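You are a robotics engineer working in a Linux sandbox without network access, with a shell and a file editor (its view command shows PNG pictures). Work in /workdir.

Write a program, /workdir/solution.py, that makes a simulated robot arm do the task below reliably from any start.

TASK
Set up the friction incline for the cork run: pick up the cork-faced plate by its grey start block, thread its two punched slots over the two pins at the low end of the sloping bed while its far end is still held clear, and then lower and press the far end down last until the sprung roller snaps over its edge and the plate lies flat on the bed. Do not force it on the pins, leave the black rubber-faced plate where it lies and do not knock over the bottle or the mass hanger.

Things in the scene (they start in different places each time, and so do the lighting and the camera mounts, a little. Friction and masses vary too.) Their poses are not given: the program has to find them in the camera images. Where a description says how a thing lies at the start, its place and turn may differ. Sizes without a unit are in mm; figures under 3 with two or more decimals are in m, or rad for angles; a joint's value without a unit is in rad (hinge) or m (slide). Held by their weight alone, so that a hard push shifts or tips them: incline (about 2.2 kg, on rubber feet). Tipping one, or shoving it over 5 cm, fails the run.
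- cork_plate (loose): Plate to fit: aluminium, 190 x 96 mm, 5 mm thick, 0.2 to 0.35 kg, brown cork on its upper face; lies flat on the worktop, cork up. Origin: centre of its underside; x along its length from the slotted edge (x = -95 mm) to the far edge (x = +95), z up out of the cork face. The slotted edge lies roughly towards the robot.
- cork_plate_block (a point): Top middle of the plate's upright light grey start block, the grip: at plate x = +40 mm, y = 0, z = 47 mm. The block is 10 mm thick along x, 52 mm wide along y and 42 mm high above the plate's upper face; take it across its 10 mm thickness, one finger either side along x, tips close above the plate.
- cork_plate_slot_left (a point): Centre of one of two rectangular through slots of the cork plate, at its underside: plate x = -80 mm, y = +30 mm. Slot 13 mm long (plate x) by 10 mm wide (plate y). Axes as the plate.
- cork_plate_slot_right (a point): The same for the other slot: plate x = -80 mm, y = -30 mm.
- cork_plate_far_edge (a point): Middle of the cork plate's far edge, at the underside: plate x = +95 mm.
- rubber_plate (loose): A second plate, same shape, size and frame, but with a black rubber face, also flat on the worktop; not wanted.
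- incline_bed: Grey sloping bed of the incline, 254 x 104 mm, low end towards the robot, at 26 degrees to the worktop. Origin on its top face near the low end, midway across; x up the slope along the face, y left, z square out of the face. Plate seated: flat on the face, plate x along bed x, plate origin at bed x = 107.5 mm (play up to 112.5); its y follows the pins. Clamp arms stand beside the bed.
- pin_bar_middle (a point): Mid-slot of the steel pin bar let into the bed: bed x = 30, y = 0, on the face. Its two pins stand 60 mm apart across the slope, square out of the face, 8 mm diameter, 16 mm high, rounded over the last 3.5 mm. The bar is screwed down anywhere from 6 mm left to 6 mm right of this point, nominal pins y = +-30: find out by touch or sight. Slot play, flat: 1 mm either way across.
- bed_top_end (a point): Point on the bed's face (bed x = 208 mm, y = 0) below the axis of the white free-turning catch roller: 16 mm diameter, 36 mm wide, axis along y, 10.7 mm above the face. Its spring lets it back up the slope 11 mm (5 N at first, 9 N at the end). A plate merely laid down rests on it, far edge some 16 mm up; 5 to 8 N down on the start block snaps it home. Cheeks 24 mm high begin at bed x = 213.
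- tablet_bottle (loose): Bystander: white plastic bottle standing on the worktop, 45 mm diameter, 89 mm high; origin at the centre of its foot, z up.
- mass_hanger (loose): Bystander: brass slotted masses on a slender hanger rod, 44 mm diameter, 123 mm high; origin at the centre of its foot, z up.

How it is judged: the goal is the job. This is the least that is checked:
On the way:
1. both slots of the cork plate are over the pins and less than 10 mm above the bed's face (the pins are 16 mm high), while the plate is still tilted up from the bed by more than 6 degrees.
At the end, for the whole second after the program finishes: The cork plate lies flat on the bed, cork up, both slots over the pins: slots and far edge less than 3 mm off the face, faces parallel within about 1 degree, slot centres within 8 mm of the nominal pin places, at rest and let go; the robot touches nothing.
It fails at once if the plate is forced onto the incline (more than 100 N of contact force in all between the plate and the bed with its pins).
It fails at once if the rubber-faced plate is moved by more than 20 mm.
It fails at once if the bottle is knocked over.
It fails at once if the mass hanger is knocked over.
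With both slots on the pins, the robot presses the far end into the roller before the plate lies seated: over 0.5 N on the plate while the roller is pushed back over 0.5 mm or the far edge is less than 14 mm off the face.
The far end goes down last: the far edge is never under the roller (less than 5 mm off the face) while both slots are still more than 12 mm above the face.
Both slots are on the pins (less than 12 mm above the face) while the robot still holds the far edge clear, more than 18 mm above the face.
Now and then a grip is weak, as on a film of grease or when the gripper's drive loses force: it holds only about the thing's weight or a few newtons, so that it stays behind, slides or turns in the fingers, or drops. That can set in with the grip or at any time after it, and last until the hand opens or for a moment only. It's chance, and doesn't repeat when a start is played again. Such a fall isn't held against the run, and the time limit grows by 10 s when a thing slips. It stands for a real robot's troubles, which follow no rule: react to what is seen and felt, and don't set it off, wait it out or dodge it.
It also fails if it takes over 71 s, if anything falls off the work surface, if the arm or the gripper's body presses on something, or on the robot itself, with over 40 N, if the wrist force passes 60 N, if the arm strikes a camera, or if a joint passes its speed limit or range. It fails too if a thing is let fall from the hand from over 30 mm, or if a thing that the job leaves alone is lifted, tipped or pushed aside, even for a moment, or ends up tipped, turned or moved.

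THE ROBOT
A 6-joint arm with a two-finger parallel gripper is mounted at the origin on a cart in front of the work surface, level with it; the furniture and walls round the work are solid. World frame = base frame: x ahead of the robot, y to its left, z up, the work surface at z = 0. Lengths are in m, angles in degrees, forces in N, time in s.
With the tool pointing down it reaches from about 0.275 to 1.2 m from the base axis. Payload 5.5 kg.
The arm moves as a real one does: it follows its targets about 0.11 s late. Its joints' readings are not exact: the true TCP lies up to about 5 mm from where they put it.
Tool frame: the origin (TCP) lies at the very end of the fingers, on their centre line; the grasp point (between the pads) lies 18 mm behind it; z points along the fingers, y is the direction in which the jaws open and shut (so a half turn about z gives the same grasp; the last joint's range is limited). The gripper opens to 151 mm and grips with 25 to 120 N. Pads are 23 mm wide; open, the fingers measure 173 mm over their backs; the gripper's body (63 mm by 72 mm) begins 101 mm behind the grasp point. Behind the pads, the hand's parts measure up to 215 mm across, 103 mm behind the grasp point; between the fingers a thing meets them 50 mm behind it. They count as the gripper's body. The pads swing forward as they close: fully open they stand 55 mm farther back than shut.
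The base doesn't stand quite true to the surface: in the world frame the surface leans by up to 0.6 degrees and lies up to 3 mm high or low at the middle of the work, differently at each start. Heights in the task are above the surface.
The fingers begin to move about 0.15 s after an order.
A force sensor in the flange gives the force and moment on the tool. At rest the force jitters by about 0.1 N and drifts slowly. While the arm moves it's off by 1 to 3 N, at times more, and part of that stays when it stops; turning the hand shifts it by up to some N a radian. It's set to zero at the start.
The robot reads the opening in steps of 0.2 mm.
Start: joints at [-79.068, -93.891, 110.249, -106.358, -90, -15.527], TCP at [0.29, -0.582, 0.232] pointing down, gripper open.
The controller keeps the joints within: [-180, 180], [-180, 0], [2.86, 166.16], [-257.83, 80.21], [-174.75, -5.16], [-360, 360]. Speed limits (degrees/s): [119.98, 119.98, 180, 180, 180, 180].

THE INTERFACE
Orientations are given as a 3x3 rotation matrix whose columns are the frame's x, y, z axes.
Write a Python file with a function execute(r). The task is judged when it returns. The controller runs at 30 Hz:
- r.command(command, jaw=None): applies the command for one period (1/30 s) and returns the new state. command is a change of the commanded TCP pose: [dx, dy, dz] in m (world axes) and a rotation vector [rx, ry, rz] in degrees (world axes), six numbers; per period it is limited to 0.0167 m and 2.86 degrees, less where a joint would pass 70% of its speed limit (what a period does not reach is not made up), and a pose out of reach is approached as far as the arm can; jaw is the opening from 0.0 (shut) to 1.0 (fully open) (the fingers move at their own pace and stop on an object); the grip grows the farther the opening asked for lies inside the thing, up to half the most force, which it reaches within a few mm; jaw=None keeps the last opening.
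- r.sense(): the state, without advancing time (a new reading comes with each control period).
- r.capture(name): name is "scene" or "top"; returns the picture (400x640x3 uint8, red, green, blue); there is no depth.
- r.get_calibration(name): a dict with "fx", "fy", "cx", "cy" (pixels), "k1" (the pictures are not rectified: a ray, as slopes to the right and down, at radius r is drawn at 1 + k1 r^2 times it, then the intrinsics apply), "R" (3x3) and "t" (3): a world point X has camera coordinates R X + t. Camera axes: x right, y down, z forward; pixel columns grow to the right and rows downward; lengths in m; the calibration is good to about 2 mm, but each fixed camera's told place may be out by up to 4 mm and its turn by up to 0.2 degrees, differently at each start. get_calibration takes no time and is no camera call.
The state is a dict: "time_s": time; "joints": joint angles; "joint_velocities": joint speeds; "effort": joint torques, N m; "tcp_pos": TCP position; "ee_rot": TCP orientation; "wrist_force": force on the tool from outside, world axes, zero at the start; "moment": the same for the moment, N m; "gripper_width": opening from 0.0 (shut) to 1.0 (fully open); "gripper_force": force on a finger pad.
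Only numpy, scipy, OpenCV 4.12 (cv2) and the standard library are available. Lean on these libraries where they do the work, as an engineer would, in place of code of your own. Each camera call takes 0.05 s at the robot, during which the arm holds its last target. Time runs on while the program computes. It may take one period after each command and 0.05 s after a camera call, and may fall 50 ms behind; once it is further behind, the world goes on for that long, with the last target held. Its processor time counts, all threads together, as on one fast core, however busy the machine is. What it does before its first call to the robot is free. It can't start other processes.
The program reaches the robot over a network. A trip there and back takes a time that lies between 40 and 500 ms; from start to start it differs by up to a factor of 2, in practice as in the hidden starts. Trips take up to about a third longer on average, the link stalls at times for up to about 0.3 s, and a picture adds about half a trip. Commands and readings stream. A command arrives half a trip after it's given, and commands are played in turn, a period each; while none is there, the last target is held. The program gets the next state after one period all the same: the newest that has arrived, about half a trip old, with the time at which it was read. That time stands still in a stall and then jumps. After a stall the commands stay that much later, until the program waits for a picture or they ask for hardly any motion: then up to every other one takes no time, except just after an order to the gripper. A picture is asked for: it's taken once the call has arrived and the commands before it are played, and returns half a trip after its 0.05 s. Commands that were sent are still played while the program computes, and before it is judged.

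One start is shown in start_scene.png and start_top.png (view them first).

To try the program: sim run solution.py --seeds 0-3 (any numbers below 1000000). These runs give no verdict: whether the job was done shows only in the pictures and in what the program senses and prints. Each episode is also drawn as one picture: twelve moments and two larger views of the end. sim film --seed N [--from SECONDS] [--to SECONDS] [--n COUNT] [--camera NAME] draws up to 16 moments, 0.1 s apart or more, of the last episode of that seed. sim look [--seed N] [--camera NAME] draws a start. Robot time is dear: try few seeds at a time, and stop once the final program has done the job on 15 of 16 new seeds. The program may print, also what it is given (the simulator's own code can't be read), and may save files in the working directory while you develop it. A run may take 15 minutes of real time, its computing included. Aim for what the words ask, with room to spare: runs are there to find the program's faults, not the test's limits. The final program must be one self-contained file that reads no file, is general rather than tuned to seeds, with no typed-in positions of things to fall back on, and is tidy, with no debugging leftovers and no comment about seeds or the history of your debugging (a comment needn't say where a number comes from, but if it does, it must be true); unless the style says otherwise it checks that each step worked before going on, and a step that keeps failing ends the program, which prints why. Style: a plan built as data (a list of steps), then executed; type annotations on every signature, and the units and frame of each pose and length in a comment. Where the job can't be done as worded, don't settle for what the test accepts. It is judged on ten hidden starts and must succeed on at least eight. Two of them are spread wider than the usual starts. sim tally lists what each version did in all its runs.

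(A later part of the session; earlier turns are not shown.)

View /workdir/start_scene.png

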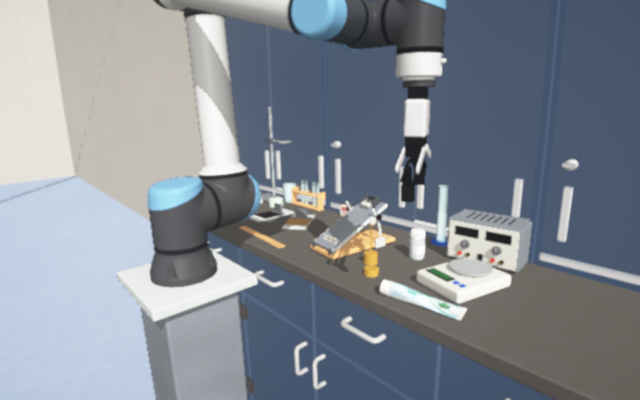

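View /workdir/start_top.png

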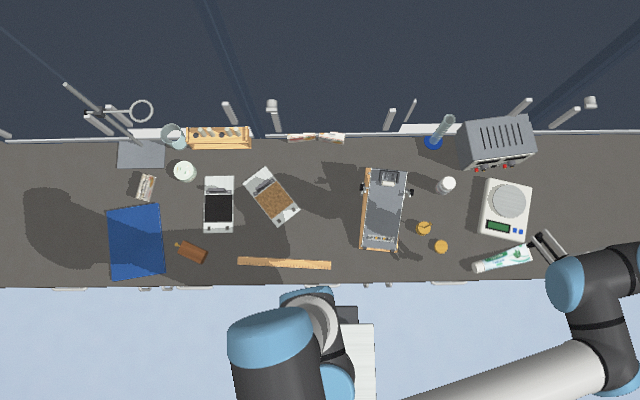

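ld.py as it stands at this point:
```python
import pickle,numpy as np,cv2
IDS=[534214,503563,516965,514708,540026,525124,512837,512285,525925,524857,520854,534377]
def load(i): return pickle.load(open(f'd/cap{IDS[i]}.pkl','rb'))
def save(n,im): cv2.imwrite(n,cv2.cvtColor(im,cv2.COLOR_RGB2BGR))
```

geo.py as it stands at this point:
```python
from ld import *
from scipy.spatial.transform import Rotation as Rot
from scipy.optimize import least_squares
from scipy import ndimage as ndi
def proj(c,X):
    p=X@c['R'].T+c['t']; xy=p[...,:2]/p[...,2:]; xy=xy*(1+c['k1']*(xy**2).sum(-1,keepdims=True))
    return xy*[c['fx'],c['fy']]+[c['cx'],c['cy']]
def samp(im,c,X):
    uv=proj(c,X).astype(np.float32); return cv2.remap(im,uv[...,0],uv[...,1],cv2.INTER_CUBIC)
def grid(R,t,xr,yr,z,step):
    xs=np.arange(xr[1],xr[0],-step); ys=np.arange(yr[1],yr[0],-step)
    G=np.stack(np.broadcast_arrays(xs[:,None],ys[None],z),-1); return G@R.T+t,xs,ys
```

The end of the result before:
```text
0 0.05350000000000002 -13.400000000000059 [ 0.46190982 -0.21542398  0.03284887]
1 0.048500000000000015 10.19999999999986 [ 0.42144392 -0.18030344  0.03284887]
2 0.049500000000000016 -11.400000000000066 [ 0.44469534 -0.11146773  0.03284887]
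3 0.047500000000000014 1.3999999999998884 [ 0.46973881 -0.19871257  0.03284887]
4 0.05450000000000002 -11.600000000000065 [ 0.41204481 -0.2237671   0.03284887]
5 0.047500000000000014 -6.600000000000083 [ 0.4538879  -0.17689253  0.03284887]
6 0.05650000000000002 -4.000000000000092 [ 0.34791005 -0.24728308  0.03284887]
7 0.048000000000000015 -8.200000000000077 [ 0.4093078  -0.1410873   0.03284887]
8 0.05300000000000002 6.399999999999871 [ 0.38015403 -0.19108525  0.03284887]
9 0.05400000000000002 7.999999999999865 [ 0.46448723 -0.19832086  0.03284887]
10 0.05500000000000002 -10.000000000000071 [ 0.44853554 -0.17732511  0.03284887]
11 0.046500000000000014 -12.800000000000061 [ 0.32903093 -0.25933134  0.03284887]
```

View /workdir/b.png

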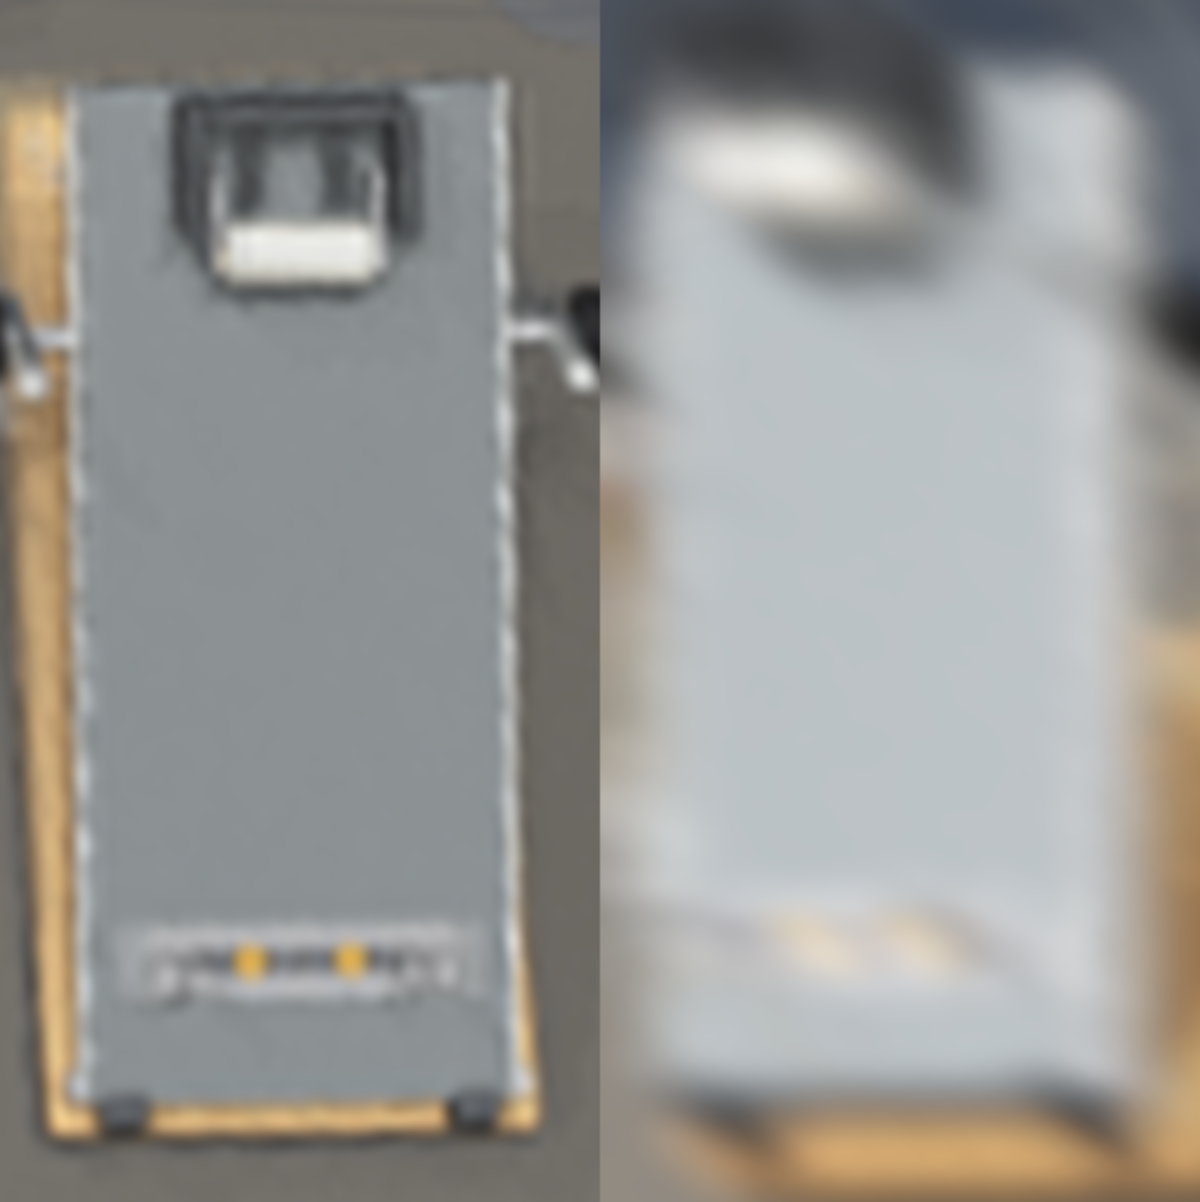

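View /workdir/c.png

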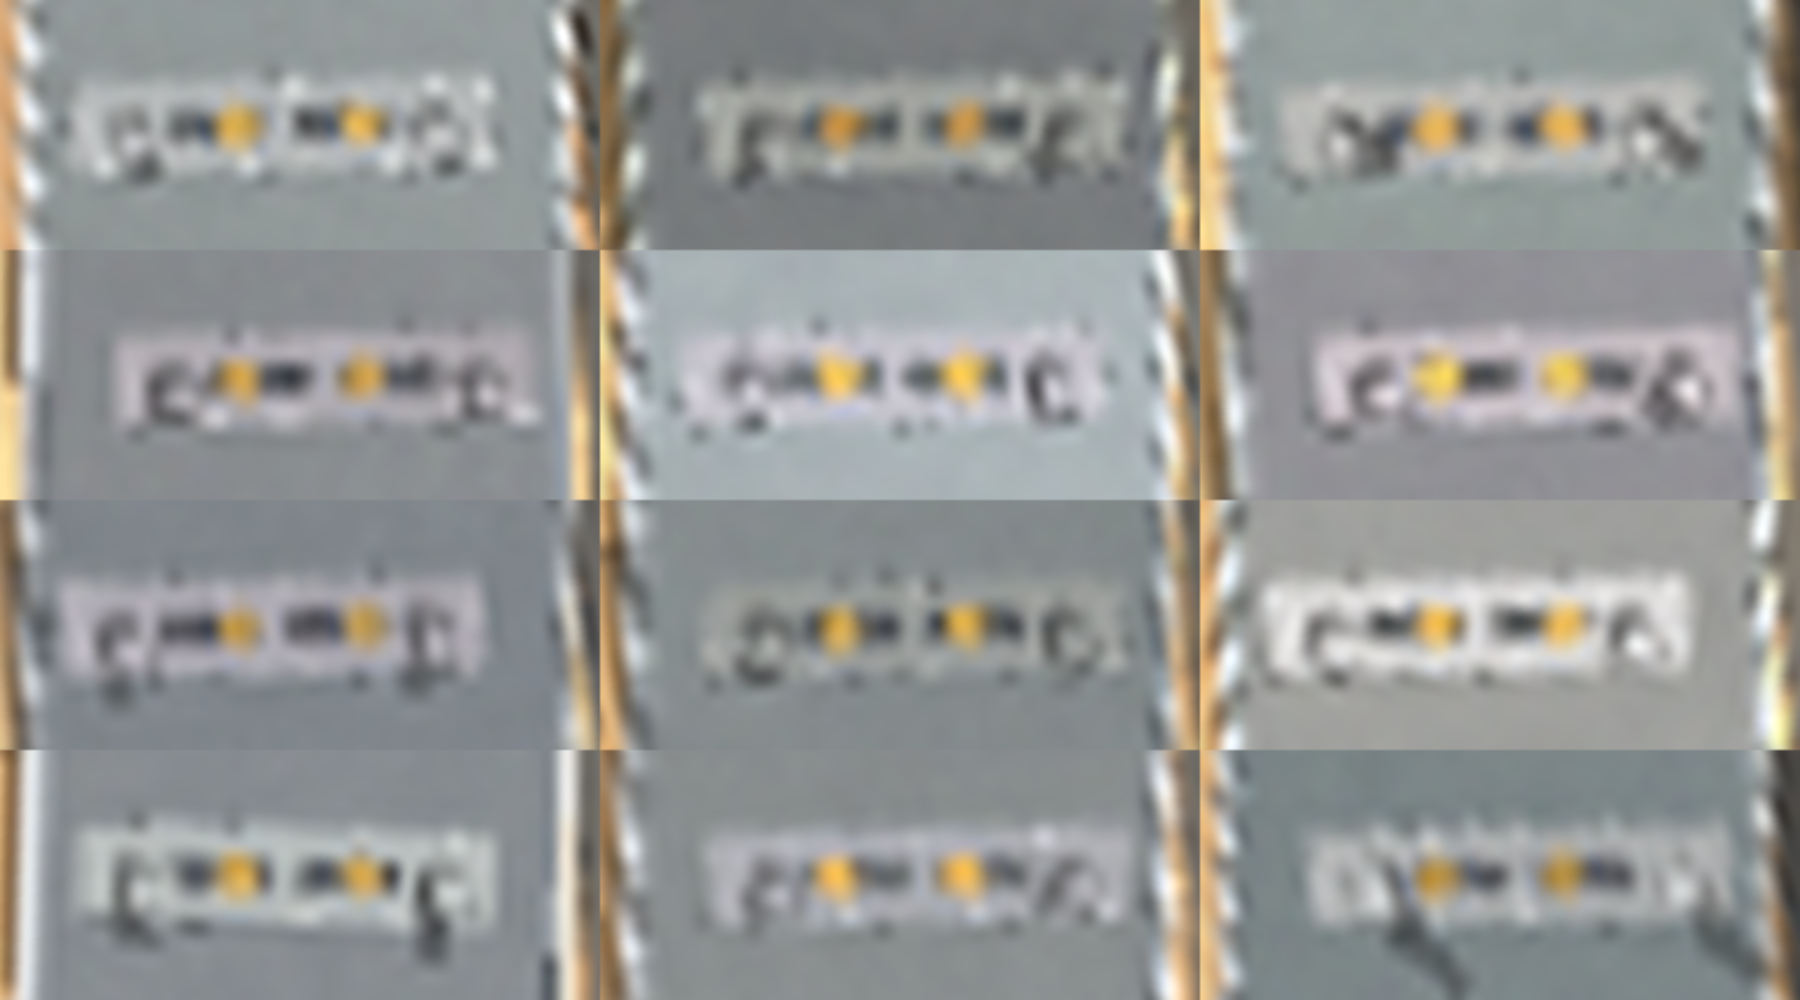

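```bash
cd /workdir; cat > vis.py <<'E'
from __future__ import annotations

from dataclasses import dataclass, field
from typing import Any, Callable

import cv2
import numpy as np
from scipy import ndimage, special
from scipy.optimize import least_squares
from scipy.spatial.transform import Rotation

Array = np.ndarray
MM = 1e-3
X, Y, Z = np.eye(3)

PLATE_TOP = 5 * MM
CORK_X, CORK_Y = (-60.5 * MM, 30 * MM), 45.5 * MM
SLOPE = 26.0
BED_HEIGHT = 37.5 * MM
PINS = np.array([30, 0, 0]) * MM

class StepFailed(Exception):
    pass

def turn(axes: str, *degrees: float) -> Array:
    return Rotation.from_euler(axes, degrees, degrees=True).as_matrix().reshape(3, 3)

@dataclass(frozen=True)
class Pose:
    rot: Array
    pos: Array
    def __matmul__(self, other: Pose) -> Pose:
        return Pose(self.rot @ other.rot, self.apply(other.pos))
    def apply(self, points: Array) -> Array:
        return points @ self.rot.T + self.pos
    def inverse(self) -> Pose:
        return Pose(self.rot.T, -self.pos @ self.rot)
    def shifted(self, by: Array) -> Pose:
        return Pose(self.rot, self.pos + by)
    def nudged(self, change: Array) -> Pose:
        return Pose(Rotation.from_rotvec(change[3:], degrees=True).as_matrix() @ self.rot, self.pos + change[:3])

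def pivoted(rot: Array, point: Array, place: Array) -> Pose:
    return Pose(rot, place - rot @ point)

class View:
    def __init__(self, picture: Array, calibration: dict[str, Any]) -> None:
        self.rgb = picture.astype(np.float32)
        self.pale = self.rgb.min(axis=2)
        self.warm = self.rgb[..., 0] - self.rgb[..., 2]
        self.to_camera = Pose(np.array(calibration["R"]), np.array(calibration["t"]))
        self.eye = self.to_camera.inverse().pos
        self.focal = np.array([calibration["fx"], calibration["fy"]])
        self.centre = np.array([calibration["cx"], calibration["cy"]])
        self.k1 = calibration["k1"]

    def project(self, points: Array) -> Array:
        local = self.to_camera.apply(points)
        slopes = local[..., :2] / local[..., 2:]
        return slopes * (1 + self.k1 * (slopes**2).sum(-1, keepdims=True)) * self.focal + self.centre

    def on_plane(self, pixels: Array, plane: Pose) -> Array:
        drawn = slopes = (pixels - self.centre) / self.focal
        for _ in range(4):
            slopes = drawn / (1 + self.k1 * (slopes**2).sum(-1, keepdims=True))
        camera = (self.to_camera @ plane).inverse()
        rays = np.concatenate([slopes, np.ones_like(slopes[..., :1])], -1) @ camera.rot.T
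        return camera.pos - rays * camera.pos[2] / rays[..., 2:]

    def sample(self, image: Array, points: Array) -> Array:
        return sample(image, self.project(points))

def sample(image: Array, pixels: Array) -> Array:
    flat = pixels.reshape(-1, pixels.shape[-2], 2).astype(np.float32)
    values = cv2.remap(image, flat, None, cv2.INTER_LINEAR, borderMode=cv2.BORDER_REPLICATE)
    return values.reshape(pixels.shape[:-1] + image.shape[2:])

def patch(xs: Array, ys: Array, z: float = 0.0) -> Array:
    """mm in, m out"""
    return np.stack(np.broadcast_arrays(*np.ix_(np.atleast_1d(xs), np.atleast_1d(ys)), z), -1).reshape(-1, 3) * MM

def level(height: float) -> Pose:
    return Pose(np.eye(3), height * Z)

@dataclass(frozen=True)
class Edge:
    start: Array
    end: Array
    channel: str
    ridge: bool = False

def outline(corners, z, channel, pieces, ridge=False):
    edges = []
    points = np.array([[x, y, z] for x, y in corners]) * MM
    for a, b in zip(points, points[1:]):
        cuts = np.linspace(a, b, max(1, round(np.linalg.norm(b - a) / (pieces * MM))) + 1)
        for p, q in zip(cuts, cuts[1:]):
            edges.append(Edge(p + 0.1 * (q - p), q - 0.1 * (q - p), channel, ridge))
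    return edges

# counter-clockwise: bright side on the left
CORK_EDGES = outline([(-60.5, -45.5), (30, -45.5), (30, 45.5), (-60.5, 45.5), (-60.5, -45.5)], 5.5, "warm", 18)
RIM_EDGES = (outline([(-64, 48), (-95, 48), (-95, -48), (-64, -48)], 5, "pale", 16)
             + outline([(55, -48), (95, -48), (95, 48), (55, 48)], 5, "pale", 20))
BED_EDGES = (outline([(0, -53.5), (160, -53.5)], 0, "pale", 20, True) + outline([(160, 53.5), (0, 53.5)], 0, "pale", 20, True)
   + outline([(185, -53.5), (245, -53.5)], 0, "pale", 20, True) + outline([(245, 53.5), (185, 53.5)], 0, "pale", 20, True))

def trace(view: View, edges: list[Edge], pose: Pose, reach: float):
    ends = np.array([[edge.start, edge.end] for edge in edges])
    a, b = view.project(pose.apply(ends)).transpose(1, 0, 2)
    along = b - a
    inward = np.stack([along[:, 1], -along[:, 0]], -1) / np.linalg.norm(along, axis=1, keepdims=True)
    step = 0.25
    offsets = np.arange(-reach - 3, reach + 3 + step, step)
    pixels = (a[:, None, None] + np.linspace(0, 1, 7)[:, None, None] * along[:, None, None]
              + offsets[:, None] * inward[:, None, None])
    found = np.full(len(edges), np.nan)
    for i, edge in enumerate(edges):
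        profile = sample(getattr(view, edge.channel), pixels[i]).mean(axis=0)
        if edge.ridge:
            response = -ndimage.gaussian_filter1d(profile, 0.6 / step, order=2) / step**2
        else:
            response = ndimage.gaussian_filter1d(profile, 0.6 / step, order=1) / step
        k = np.argmax(np.where(abs(offsets) <= reach, response, -np.inf))
        left, peak, right = response[k - 1:k + 2]
        if peak > 6 and peak > max(left, right):
            found[i] = offsets[k] + step * 0.5 * (left - right) / (left - 2 * peak + right)
    seen = np.isfinite(found)
    return ends.mean(axis=1)[seen], ((a + b) / 2 + found[:, None] * inward)[seen], inward[seen]

def fit_edges(looks, guess: Pose, spread: Array, reaches=(4, 2, 1.5)):
    change = np.zeros(6)
    for reach in reaches:
        traces = [(view, *trace(view, edges, guess.nudged(change * spread), reach)) for view, edges in looks]
        def misses(c):
            pose = guess.nudged(c * spread)
            return np.concatenate([((view.project(pose.apply(points)) - pixels) * normals).sum(-1) for view, points, pixels, normals in traces])
        def residuals(c):
            m = misses(c) / (0.15 * reach)
            return np.concatenate([np.sign(m) * np.sqrt(np.log1p(m**2)), c*0.7])
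        change = least_squares(residuals, change, method="lm", max_nfev=100, xtol=1e-3, ftol=1e-4).x
    m=misses(change)
    return guess.nudged(change * spread), np.sum(abs(m) < 0.6) / sum(len(e) for _, e in looks), m

def find_plate(top: View):
    tint = top.warm / (top.rgb.sum(axis=2) + 30)
    cork = cv2.morphologyEx((tint > 0.1).astype(np.uint8), cv2.MORPH_OPEN, cv2.getStructuringElement(cv2.MORPH_ELLIPSE, (15, 15)))
    count, _, _, centres = cv2.connectedComponentsWithStats(cork)
    face = patch(np.linspace(-56, 26, 8), np.linspace(-41, 41, 8), 5)
    metal = np.concatenate([patch([-91,-68], np.linspace(-43, 43, 8), 5), patch([66,78,91], np.linspace(-43, 43, 6), 5)])
    around = np.concatenate([patch([-101,101], np.linspace(-43, 43, 8), 5), patch([-88,-72,66,88], [-54,54], 5)])
    best = (-np.inf, None)
    for centre in centres[1:]:
        place = top.on_plane(centre, level(PLATE_TOP)) + PLATE_TOP * Z
        poses = [pivoted(turn("Z", yaw), np.array([-15, 0, 5]) * MM, place) for yaw in range(-180, 180, 3)]
        def at(image, points): return top.sample(image, np.array([p.apply(points) for p in poses]))
        warm = np.clip(at(tint, face), 0, .15).mean(1) - np.clip(at(tint, metal), 0, .15).mean(1)
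        bright = np.log(at(top.pale, metal) + 10).mean(1) - np.log(at(top.pale, around) + 10).mean(1)
        score = warm / .15 * np.maximum(bright, 0)
        k = score.argmax()
        print('  ',place.round(3),score[k].round(2),end='')
        if score[k] > best[0]:
            best = (score[k], poses[k])
    return best[1]

def find_bed(top: View):
    yellow = cv2.GaussianBlur(top.rgb[..., :2].mean(axis=2) - top.rgb[..., 2], None, 0.6)
    ring = np.pad(np.zeros((5, 5), np.uint8), 1, constant_values=1)
    spots = yellow - cv2.dilate(yellow, ring)
    pixels = np.argwhere((spots == ndimage.maximum_filter(spots, 5)) & (spots > 12))[:, ::-1]
    height = BED_HEIGHT + PINS[0] * np.sin(np.radians(SLOPE))
    places = top.on_plane(pixels, level(height)) + height * Z
    roller = patch([205, 211], np.linspace(-13, 13, 5), 17)
    cheeks = np.concatenate([patch([222, 232, 242], [-26, 26], 20), patch([243], np.linspace(-20, 20, 5), 20)])
    best = (-np.inf, None)
    for left in places:
        for right in places:
            across = left - right
            if abs(np.linalg.norm(across) - 25 * MM) > 5 * MM or across[1] <= 0:
                continue
            for yaw in np.degrees(np.arctan2(-across[0], across[1])) + np.arange(-16, 16.1, 1):
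                pose = pivoted(turn("ZY", yaw, -SLOPE), PINS, (left + right) / 2)
                score = np.log(top.sample(top.pale, pose.apply(roller)).mean() / top.sample(top.pale, pose.apply(cheeks)).mean())
                if score > best[0]:
                    best = (score, pose)
    print('  bed', len(places), round(best[0],2),end='')
    return best[1]

def fit_bar(top: View, bed: Pose):
    corners = top.project(bed.apply(patch([10, 50], [-55, 55])))
    (u0, v0), (u1, v1) = corners.min(0).astype(int), corners.max(0).astype(int)
    pixels = np.mgrid[u0:u1 + 1, v0:v1 + 1].reshape(2, -1).T
    x, y, _ = (top.on_plane(pixels, bed) - PINS).T / MM
    inside = (abs(x) < 15) & (abs(y) < 48.5)
    x, y, colours = x[inside], y[inside], top.rgb[pixels[inside, 1], pixels[inside, 0]]
    def soft(depth): return special.ndtr(depth / 1.1)
    def box(u, v, a, b): return (soft(a - u) - soft(-a - u)) * (soft(b - v) - soft(-b - v))
    def misfit(p, weight):
        u, v, w = x - p[0], y - p[1], y - p[2]
        screws = soft(3.7 - np.hypot(u, abs(v) - 12.5))
        slots = box(u, abs(w) - 12.5, 2.3, SL) * (1 - screws)
        shapes = np.stack([np.ones_like(u), box(u, w, 10, 42), slots, screws], -1) * weight[:, None]
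        target = colours * weight[:, None]
        return shapes @ np.linalg.lstsq(shapes, target, rcond=None)[0] - target
    p = np.zeros(3)
    def clear(p): return 1 - 0.85 * soft(7 - np.hypot((x - p[0] + 2) / 1.3, abs(y - p[2]) - 30))
    p = min((np.array([0, 0, s]) for s in np.arange(-8., 8.1)), key=lambda p: abs(misfit(p, np.ones_like(x))).sum())
    for _ in range(2):
        weight = clear(p)
        res = least_squares(lambda p: misfit(p, weight).ravel(), p, loss="soft_l1", f_scale=8, xtol=1e-3); p=res.x
    return p, res.cost
SL=9.5
E
cat > t1.py <<'E'
from ld import *
from vis import *
import vis,time
from geo import grid,samp
T=[];P=[]
for i in range(12):
    d=load(i); t0=time.process_time()
    top=View(np.mean(d['top'][:2],0),d['top_cal']); sc=View(d['scene'][0],d['scene_cal'])
    p=find_plate(top); t1=time.process_time()
    p1,q1,m=fit_edges([(top,CORK_EDGES+RIM_EDGES)],p,np.array([.01,.01,.0001,.01,.01,5]))
    p2,q2,m2=fit_edges([(top,CORK_EDGES)],p,np.array([.01,.01,.0001,.01,.01,5])); t2=time.process_time()
    b=find_bed(top); t3=time.process_time()
    b1,qb,mb=fit_edges([(top,BED_EDGES)],b,np.array([.001,.003,.00001,.01,.01,3]),(2.5,1.5,1))
    bar,c=fit_bar(top,b1)
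    print('\n',i,(p1.pos*1e3).round(1),((p2.pos-p1.pos)*1e3).round(2),round(q1,2),m.std().round(2),'bed',round(qb,2),mb.mean().round(2),mb.std().round(2),bar.round(2),np.diff([t0,t1,t2,t3,time.process_time()]).round(2))
    r=[]
    for vis.SL in (8.5,9,9.5,10,10.5): r.append(fit_bar(top,b1))
    print('    ',[(a[2].round(2).item(),int(c)) for a,c in r]); vis.SL=9.5
    G,_,_=grid(b1.rot,b1.apply(PINS+np.array([bar[0],bar[2],0])*MM),(-.025,.025),(-.06,.06),0,.0002); T.append(samp(top.rgb,d['top_cal'],G))
    G,_,_=grid(p1.rot,p1.pos,(-.11,.11),(-.06,.06),0.005,.0002); P.append(samp(top.rgb,d['top_cal'],G))
    if i==0: print(m.round(2))
save('c.png',np.vstack([np.hstack(T[k*3:k*3+3]) for k in range(4)]+[np.hstack([np.mean(T,0)]*3)]).clip(0,255).astype(np.uint8))
save('b.png',np.mean(P,0).clip(0,255).astype(np.uint8))
E
OMP_NUM_THREADS=1 python3 t1.py
```

View /workdir/c.png

View /workdir/b.png

```text
   [0.524 0.21  0.005] 0.78   [0.347 0.413 0.005] 0.06   [ 0.324 -0.347  0.005] 0.01  bed 13 0.97
 0 [536.5 218.4   0. ] [ 0.23  0.06 -0.01] 1.0 0.07 bed 1.0 0.01 0.06 [-0.43 -0.63  3.08] [0.05 0.02 0.02 0.03]
     [(3.61, 22970), (3.28, 21679), (3.08, 20832), (3.16, 21112), (3.22, 22045)]
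[0.1  0.17 0.14 0.21 0.16 0.33 0.26 0.17 0.24 0.24 0.16 0.08 0.04 0.23
 0.09 0.1  0.16 0.1  0.02 0.16 0.2  0.18 0.22 0.32 0.3  0.2  0.24 0.24
 0.07 0.18 0.12 0.11 0.15 0.18 0.21 0.2  0.26 0.29 0.23]
   [0.574 0.206 0.005] 0.61   [0.423 0.426 0.005] 0.04  bed 15 0.93
 1 [588.6 204.3  -0. ] [0.08 0.07 0.01] 1.0 0.14 bed 1.0 -0.07 0.1 [-1.32 -0.47 -2.52] [0.04 0.02 0.02 0.02]
     [(-2.82, 20972), (-2.76, 20026), (-2.52, 19321), (-2.39, 18786), (-2.46, 18924)]
   [0.49  0.311 0.005] 0.7   [0.461 0.454 0.005] 0.04  bed 13 0.98
 2 [504.8 312.4   0. ] [ 0.3   0.01 -0.01] 1.0 0.1 bed 1.0 0.01 0.04 [-0.62 -0.51  0.82] [0.04 0.02 0.02 0.02]
     [(1.14, 28977), (1.01, 27674), (0.82, 26652), (0.96, 26811), (1.2, 27716)]
   [0.528 0.066 0.005] 0.76   [0.42  0.436 0.005] 0.07  bed 10 1.06
 3 [542.5  69.9   0. ] [ 0.18  0.1  -0.01] 1.0 0.07 bed 0.86 -0.12 0.32 [-1.27 -1.74 -5.97] [0.04 0.02 0.02 0.02]
     [(-5.71, 19569), (-5.99, 18444), (-5.97, 17603), (-5.77, 17570), (-5.64, 18111)]
   [0.484 0.058 0.005] 0.67   [0.422 0.407 0.005] 0.1  bed 14 1.09
 4 [499.   60.9   0. ] [ 0.16  0.08 -0.01] 1.0 0.05 bed 1.0 -0.01 0.06 [-0.63 -0.65  1.06] [0.04 0.02 0.02 0.03]
     [(0.16, 24095), (0.47, 22888), (1.06, 21504), (1.1, 20095), (1.0, 19862)]
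   [0.566 0.062 0.005] 0.68   [0.476 0.446 0.005] 0.12  bed 14 1.09
 5 [579.8  56.5   0. ] [ 0.05 -0.02 -0.  ] 1.0 0.07 bed 1.0 -0.11 0.16 [ 0.05 -0.11 -5.79] [0.04 0.02 0.02 0.02]
     [(-5.89, 26610), (-5.88, 26023), (-5.79, 25977), (-5.51, 26283), (-5.29, 26859)]
   [0.578 0.194 0.005] 0.67   [0.393 0.432 0.005] 0.06  bed 10 1.0
 6 [592.5 190.1   0. ] [-0.03  0.06 -0.01] 1.0 0.07 bed 1.0 0.08 0.15 [ 0.41 -0.2   5.84] [0.04 0.02 0.01 0.02]
     [(6.5, 20229), (6.11, 19327), (5.84, 18836), (5.72, 19072), (5.67, 19715)]
   [0.755 0.258 0.005] 0.14   [0.58  0.222 0.005] 0.79   [0.479 0.405 0.005] 0.04  bed 12 1.15
 7 [595. 220.   0.] [ 0.12 -0.16 -0.01] 1.0 0.09 bed 1.0 -0.01 0.1 [-0.21 -0.52 -2.26] [0.04 0.02 0.02 0.02]
     [(-2.7, 16618), (-2.41, 15648), (-2.26, 14804), (-2.35, 14702), (-2.39, 15301)]
   [0.585 0.051 0.005] 0.69   [0.389 0.425 0.005] 0.07  bed 19 0.94
 8 [597.8  42.8   0. ] [ 0.05 -0.11 -0.01] 1.0 0.07 bed 1.0 0.01 0.07 [-0.31 -0.28  4.  ] [0.04 0.02 0.02 0.02]
     [(3.77, 26836), (3.91, 25667), (4.0, 24890), (3.95, 25423), (3.84, 26594)]
   [0.473 0.332 0.005] 0.73   [0.333 0.35  0.005] 0.04  bed 12 1.2
 9 [488.1 335.4   0. ] [ 0.14  0.01 -0.  ] 1.0 0.09 bed 0.91 -0.17 0.27 [-0.44 -0.3   2.26] [0.04 0.02 0.02 0.02]
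     [(2.0, 25295), (2.08, 23857), (2.26, 22857), (2.28, 22428), (2.22, 22872)]
   [0.527 0.232 0.005] 0.72   [0.43  0.452 0.005] 0.05  bed 13 1.0
 10 [541.6 230.5   0. ] [ 0.3   0.17 -0.01] 1.0 0.16 bed 1.0 -0.02 0.05 [-1.38 -0.47 -4.54] [0.04 0.02 0.02 0.02]
     [(-4.29, 16938), (-4.46, 16176), (-4.54, 15490), (-4.49, 15156), (-4.41, 15270)]
   [0.505 0.158 0.005] 0.71   [0.398 0.434 0.005] 0.1   [ 0.377 -0.456  0.005] 0.03  bed 11 0.95
 11 [520.2 158.1   0. ] [ 0.1  -0.01  0.  ] 1.0 0.13 bed 1.0 0.05 0.09 [ 0.5  -1.11 -5.29] [0.04 0.02 0.02 0.02]
     [(-5.58, 28260), (-5.34, 27538), (-5.29, 27048), (-5.3, 27271), (-5.29, 28124)]
```

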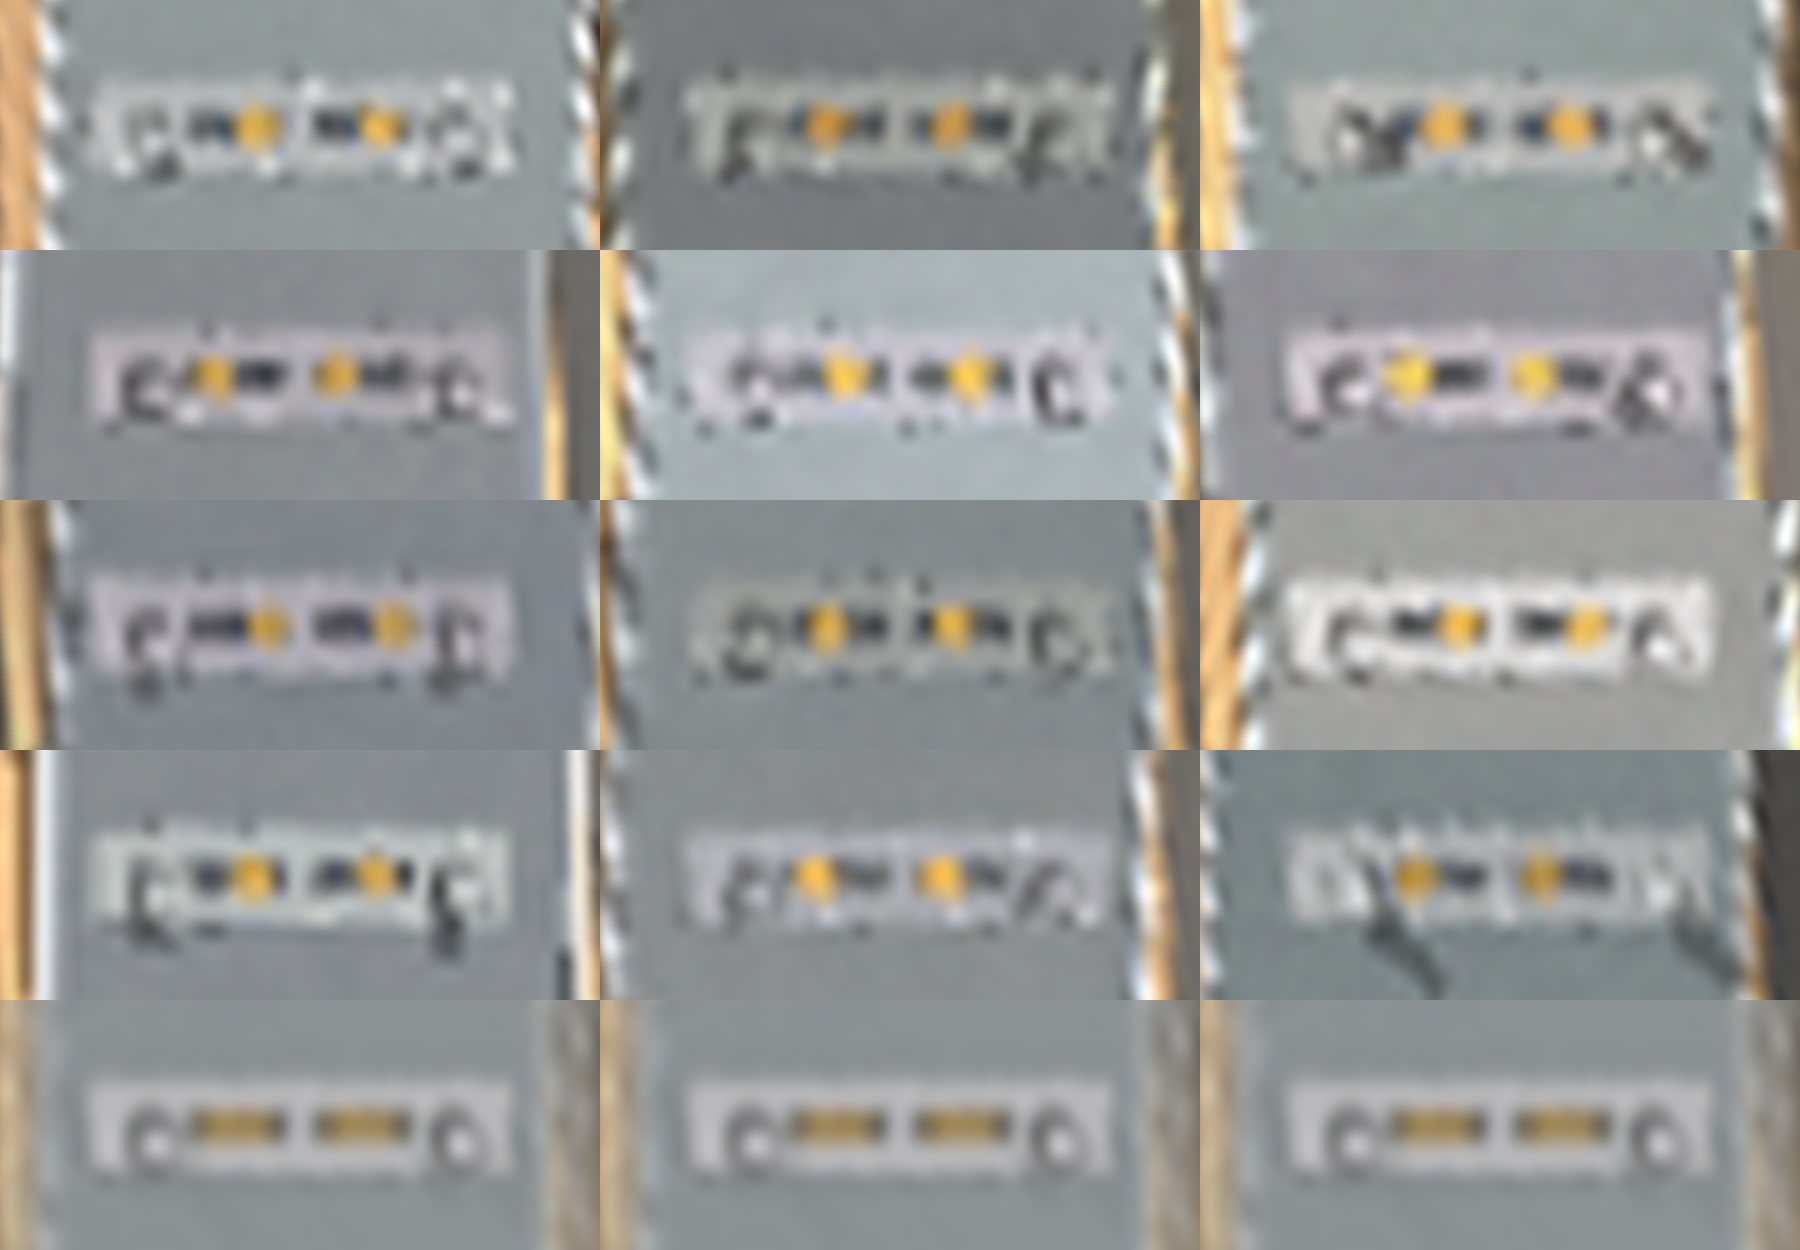

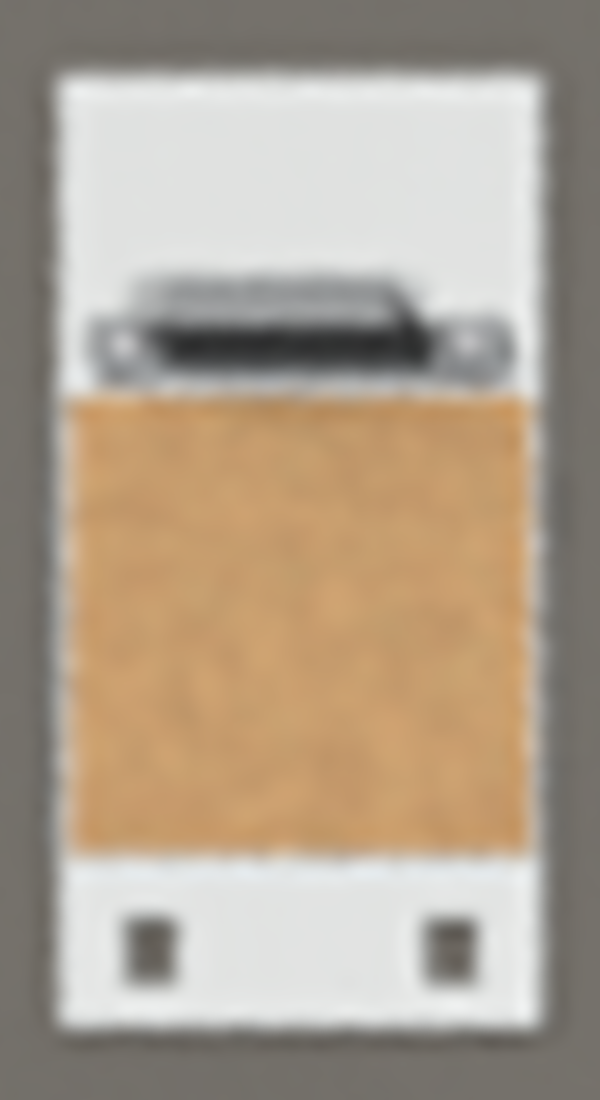

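```bash
cd /workdir; sed -i 's/^SL=9.5/SL=9.75/; /print(/d' vis.py; cat > e1_body.py <<'E'
import pickle
LOG=[];PICS=[];MARK=[]
class Arm:
    def __init__(s,r):
        s.r=r; s.st=r.sense(); s.goal=s.pose
    @property
    def pose(s): return Pose(np.array(s.st['ee_rot']),np.array(s.st['tcp_pos']))
    @property
    def f(s): return np.array(s.st['wrist_force'])
    def send(s,p,jaw=None):
        s.st=s.r.command(np.r_[p.pos-s.goal.pos,Rotation.from_matrix(p.rot@s.goal.rot.T).as_rotvec(degrees=True)],jaw); s.goal=p
        LOG.append(dict(s.st,gp=p.pos,gr=p.rot))
    def move(s,p,v=.3,w=60,jaw=None):
        a=s.goal; d=np.r_[p.pos-a.pos,Rotation.from_matrix(p.rot@a.rot.T).as_rotvec(degrees=True)]
        T=max(1.57*np.linalg.norm(d[:3])/v,1.57*np.linalg.norm(d[3:])/w,.4); n=int(T*30)
        for k in range(1,n+1): s.send(a.nudged(d*(1-np.cos(np.pi*k/n))/2),jaw)
    def wait(s,t,jaw=None):
        for _ in range(int(t*30)): s.send(s.goal,jaw)
    def touch(s,d,L,v,F):
        s.wait(.5); f0=s.f; a=s.goal
        for k in range(int(L/v*30)):
            s.send(a.shifted(d*v*k/30))
            if -(s.f-f0)@d>F: break
        s.wait(.5); print('touch',((s.goal.pos-a.pos)@d*1e3).round(2),((s.pose.pos-s.goal.pos)*1e3).round(2),(s.f-f0).round(1))
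    def pics(s,name,exp):
        s.wait(.4); PICS.append((name,s.r.capture('top'),s.r.capture('scene'),s.pose.rot,s.pose.pos,exp.rot,exp.pos)); s.mark(name)
    def mark(s,n): MARK.append((n,s.st['time_s'])); print(n,round(s.st['time_s'],2),s.f.round(2),np.round(s.st['moment'],3),round(s.st['gripper_width']*151,1),round(s.st['gripper_force'],1),((s.pose.pos-s.goal.pos)*1e3).round(2),np.round(s.st['joints']))
def execute(r):
    c=r.get_calibration('top'); top=View(r.capture('top'),c)
    p=find_plate(top); p,_,_=fit_edges([(top,CORK_EDGES+RIM_EDGES)],p,np.array([.01,.01,.0001,.01,.01,5]))
    b=find_bed(top); b,_,_=fit_edges([(top,BED_EDGES)],b,np.array([.001,.003,.00001,.01,.01,3]),(2.5,1.5,1)); bar,_=fit_bar(top,b)
    pins=Pose(b.rot,b.apply(PINS+np.array([bar[0],bar[2],0])*MM))
    a=Arm(r)
    Rg=np.array([[0,-1,0],[-1,0,0],[0,0,-1.]])
    g=Pose(Rg,np.array([40,0,7])*MM)
    a.move((p@g).shifted(.24*Z),.45,80,jaw=40/151); a.move((p@g).shifted(.012*Z)); a.mark('above')
    a.touch(-Z,.03,.01,2); a.mark('touched')
    a.move(a.goal.shifted(.0045*Z)); a.wait(.2); a.mark('close'); a.wait(1.2,0.); a.mark('closed')
    gi=g.inverse()
    a.pics('grasp',a.goal@gi)
    a.move(a.goal.shifted(.2*Z)); a.pics('lifted',a.goal@gi)
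    def at(tilt,x,y,z): return pins@pivoted(turn('Y',-tilt),np.array([-.08,0,0]),np.array([x,y,z])*MM)
    for n,q in [('level',at(-26,30,0,130)),('t0',at(0,0,0,50)),('t12',at(12,0,0,35)),('t12up',at(12,28,0,15))]:
        a.move(q@g); a.pics(n,q)
    a.touch(-pins.rot[:,2],.03,.005,3); a.mark('z')
    a.move(a.goal.shifted(.004*pins.rot[:,2])); a.touch(-pins.rot[:,0],.025,.005,3); a.mark('x')
    a.move(a.goal.shifted(.002*pins.rot[:,0])); a.move(a.goal.shifted(.018*pins.rot[:,2])); a.move(a.goal.shifted(-.0205*pins.rot[:,0])); a.mark('over')
    a.touch(-pins.rot[:,2],.03,.006,5); a.pics('in',a.goal@gi)
    a.move(a.goal.shifted(.002*pins.rot[:,2]))
    s0=a.goal
    for d in (pins.rot[:,1],-pins.rot[:,1],pins.rot[:,0],-pins.rot[:,0]):
        a.touch(d,.008,.003,3); a.mark('side'); a.move(s0)
    pickle.dump((LOG,PICS,MARK,c,r.get_calibration('scene'),pins.rot,pins.pos),open(f"d/e1_{int(c['t'][1]*1e6)}.pk",'wb'))
E
cat vis.py e1_body.py > e1.py; sim run e1.py --seeds 0-1; python3 -c "import matplotlib"
```

```text
seed 0: ran (44.19 s)
  peaks (forces smoothed over 0.04 s; joint_speed as a share of its limit): {'wrist_N': 30.09, 'joint_speed': 0.47}
  printed:
    above 4.32 [-1.59  0.42 -1.24] [0.025 0.056 0.021] 40.1 0.0 [-0.33 -0.06 13.4 ] [   7.  -87.  126. -129.  -90.   61.]
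    touch 13.67 [1.49 0.19 1.55] [-8.1 -1.7 28.7]
    touched 6.72 [-9.72 -1.47 28.87] [-0.43   2.995 -0.069] 40.1 14.4 [1.49 0.19 1.55] [   7.  -85.  128. -133.  -90.   61.]
    close 7.32 [-1.3   0.3  -0.28] [ 0.008  0.03  -0.002] 40.1 0.0 [ 0.07  0.01 -0.03] [   7.  -85.  127. -132.  -90.   61.]
    closed 8.52 [-1.95  0.47  5.01] [ 0.07   0.25  -0.014] 7.7 60.8 [0.42 0.07 0.37] [   7.  -85.  127. -132.  -90.   61.]
    grasp 8.92 [-1.96  0.45  5.14] [ 0.076  0.257 -0.012] 7.7 60.8 [0.43 0.07 0.38] [   7.  -85.  127. -132.  -90.   61.]
    lifted 10.66 [-1.21  0.09 -3.13] [ 0.072 -0.044  0.006] 7.7 59.7 [-0.16 -0.01 -0.24] [   7.  -96.  115. -108.  -90.   61.]
    level 13.87 [ 5.15 -2.81 -2.97] [-0.101 -0.29   0.006] 7.7 59.7 [-0.17  0.14 -0.29] [ -39.  -95.  116. -111.  -90.   64.]
    t0 15.24 [ 4.93 -2.8  -0.2 ] [ 0.288  1.593 -0.04 ] 7.7 59.8 [-0.27  0.2  -0.41] [ -49. -108.  139. -142.  -75.   56.]
    t12 16.35 [ 4.48 -2.75  0.68] [ 0.464  2.337 -0.03 ] 7.7 59.8 [-0.25  0.18 -0.46] [ -57. -114.  149. -153.  -64.   52.]
    t12up 17.47 [ 4.28 -3.18  0.49] [ 0.462  2.366 -0.026] 7.7 59.8 [-0.21  0.23 -0.46] [ -54. -108.  146. -159.  -66.   56.]
    touch 13.17 [-0.01 -0.01  0.01] [-1.1  1.2  5.8]
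    z 21.44 [ 2.99 -1.83  6.06] [0.61  2.162 0.067] 7.7 60.5 [-0.01 -0.01  0.01] [ -53. -106.  147. -162.  -66.   56.]
    touch 11.17 [ 0.29 -0.08  0.4 ] [ 3.8 -0.4  3.3]
    x 25.11 [ 8.46 -2.89  3.8 ] [0.228 0.26  0.08 ] 7.7 59.9 [ 0.29 -0.08  0.4 ] [ -54. -108.  148. -160.  -66.   55.]
    over 26.31 [ 4.64 -2.82  0.25] [ 0.465  2.391 -0.021] 7.7 59.9 [ 7.19 -1.44  3.3 ] [ -56. -112.  148. -156.  -65.   53.]
    touch 24.2 [ 0.27 -0.47  0.73] [-4.6  1.5 13.9]
    in 31.77 [-0.08 -1.54 14.86] [0.625 2.274 0.102] 7.7 60.9 [ 0.28 -0.47  0.73] [ -56. -108.  150. -161.  -65.   53.]
    touch 2.0 [-0.09 -0.65  0.28] [-1.4 -3.8 -0.4]
    side 34.18 [ 1.1  -7.78  5.44] [-1.465  2.989 -0.876] 7.7 63.2 [-0.09 -0.65  0.28] [ -56. -109.  150. -161.  -65.   54.]
    touch 4.3 [-0.03  0.29 -0.17] [0.3 4.7 0.3]
    side 37.05 [2.71 1.25 6.59] [1.632 2.238 0.474] 7.7 63.1 [-0.03  0.29 -0.17] [ -56. -108.  150. -161.  -65.   53.]
    touch 5.5 [-0.48  0.03 -0.61] [-4.   0.4 -2.3]
    side 40.32 [-1.84 -3.42  3.15] [ 0.192  4.417 -0.329] 7.7 62.8 [-0.48  0.03 -0.61] [ -55. -108.  149. -161.  -65.   54.]
    touch 2.0 [ 0.45 -0.46  0.87] [ 4.1 -0.3  2.1]
    side 42.42 [ 7.   -3.93  8.36] [-0.162  0.285 -0.114] 7.7 63.4 [ 0.45 -0.46  0.87] [ -56. -109.  150. -161.  -65.   53.]
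seed 1: ran (44.41 s)
  peaks (forces smoothed over 0.04 s; joint_speed as a share of its limit): {'wrist_N': 33.57, 'joint_speed': 0.44}
  printed:
    above 4.26 [-2.69 -1.96 -0.88] [-0.005 -0.007 -0.032] 40.1 0.0 [-0.31 -0.04 15.82] [   2.  -84.  122. -128.  -90.   98.]
    touch 19.0 [1.53 0.11 1.75] [-8.2 -0.6 32.4]
    touched 7.2 [-11.01  -1.81  32.51] [-0.205  4.046 -0.005] 40.1 16.1 [1.53 0.11 1.75] [   2.  -81.  124. -133.  -90.   98.]
    close 7.8 [-2.84 -1.1   0.52] [ 0.001 -0.006 -0.03 ] 40.1 0.0 [ 0.08  0.   -0.03] [   2.  -81.  123. -132.  -90.   98.]
    closed 8.99 [-3.3  -1.07  6.49] [-0.005  0.126 -0.011] 7.7 61.3 [0.58 0.03 0.51] [   2.  -81.  123. -132.  -90.   98.]
    grasp 9.4 [-3.27 -1.24  6.47] [-0.007  0.115 -0.02 ] 7.7 61.3 [0.59 0.03 0.52] [   2.  -81.  123. -132.  -90.   98.]
    lifted 11.18 [-2.77 -0.97 -3.05] [ 0.012 -0.089 -0.03 ] 7.7 59.7 [-0.19 -0.   -0.25] [   2.  -92.  111. -109.  -90.   98.]
    level 13.86 [-1.12 -0.08 -2.96] [ 0.034 -0.086 -0.011] 7.7 59.7 [-0.17  0.12 -0.26] [ -35. -102.  122. -110.  -90.   44.]
    t0 15.27 [-3.42 -1.01 -2.48] [-0.346  1.779 -0.063] 7.7 59.8 [-0.24  0.12 -0.33] [ -54. -116.  141. -127.  -67.   27.]
    t12 16.43 [-4.   -1.33 -3.13] [-0.505  2.537 -0.07 ] 7.7 59.8 [-0.2   0.09 -0.35] [ -67. -123.  148. -124.  -53.   15.]
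    t12up 17.57 [-4.36 -1.3  -2.89] [-0.503  2.531 -0.062] 7.7 59.9 [-0.18  0.2  -0.37] [ -61. -117.  147. -133.  -54.   22.]
    touch 16.0 [ 0.03 -0.13  0.15] [-1.5  0.5  6.2]
    z 22.16 [-6.05 -0.73  3.26] [-0.235  2.432  0.032] 7.7 60.1 [ 0.03 -0.13  0.15] [ -60. -115.  148. -137.  -54.   24.]
    touch 9.17 [0.31 0.06 0.38] [4.9 1.4 4. ]
    x 25.42 [0.81 0.46 0.97] [0.201 0.064 0.015] 7.7 60.0 [0.31 0.06 0.38] [ -61. -116.  148. -135.  -54.   22.]
    over 26.62 [-4.38 -1.31 -3.42] [-0.507  2.57  -0.052] 7.7 60.0 [7.78 1.78 3.65] [ -64. -120.  148. -129.  -53.   18.]
    touch 22.8 [ 0.16 -0.46  0.5 ] [-3.6 -0.7  9.8]
    in 31.85 [-7.27 -1.68  6.89] [-0.452  2.337 -0.043] 7.7 60.2 [ 0.16 -0.47  0.5 ] [ -64. -117.  150. -134.  -53.   19.]
    touch 2.2 [-0.03 -0.59  0.23] [ 0.9 -4.  -0.6]
    side 34.37 [-4.55 -7.41 -1.56] [-2.661  2.481 -0.941] 7.7 61.7 [-0.03 -0.59  0.23] [ -64. -118.  150. -133.  -54.   19.]
    touch 4.4 [-0.12  0.25 -0.23] [-1.2  4.1  1. ]
    side 37.27 [-5.97  1.24  0.81] [0.447 2.637 0.347] 7.7 61.5 [-0.12  0.25 -0.23] [ -64. -117.  149. -133.  -53.   18.]
    touch 5.3 [-0.5  -0.12 -0.61] [-4.3 -2.3 -3.5]
    side 40.48 [-9.29 -5.27 -4.59] [-2.042  4.64  -0.642] 7.7 61.2 [-0.5  -0.12 -0.61] [ -63. -117.  149. -134.  -54.   19.]
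    touch 2.1 [ 0.43 -0.28  0.71] [4.2 1.6 3.7]
    side 42.6 [ 0.11 -1.2   3.78] [-0.292 -0.038 -0.229] 7.7 61.5 [ 0.43 -0.28  0.71] [ -64. -118.  150. -133.  -53.   18.]
seed 0 drawn, picture: /workdir/pics/film_16_0.png
seed 1 drawn, picture: /workdir/pics/film_16_1.png
2 run
Traceback (most recent call last):
  File "<string>", line 1, in <module>
    import matplotlib
ModuleNotFoundError: No module named 'matplotlib'
```

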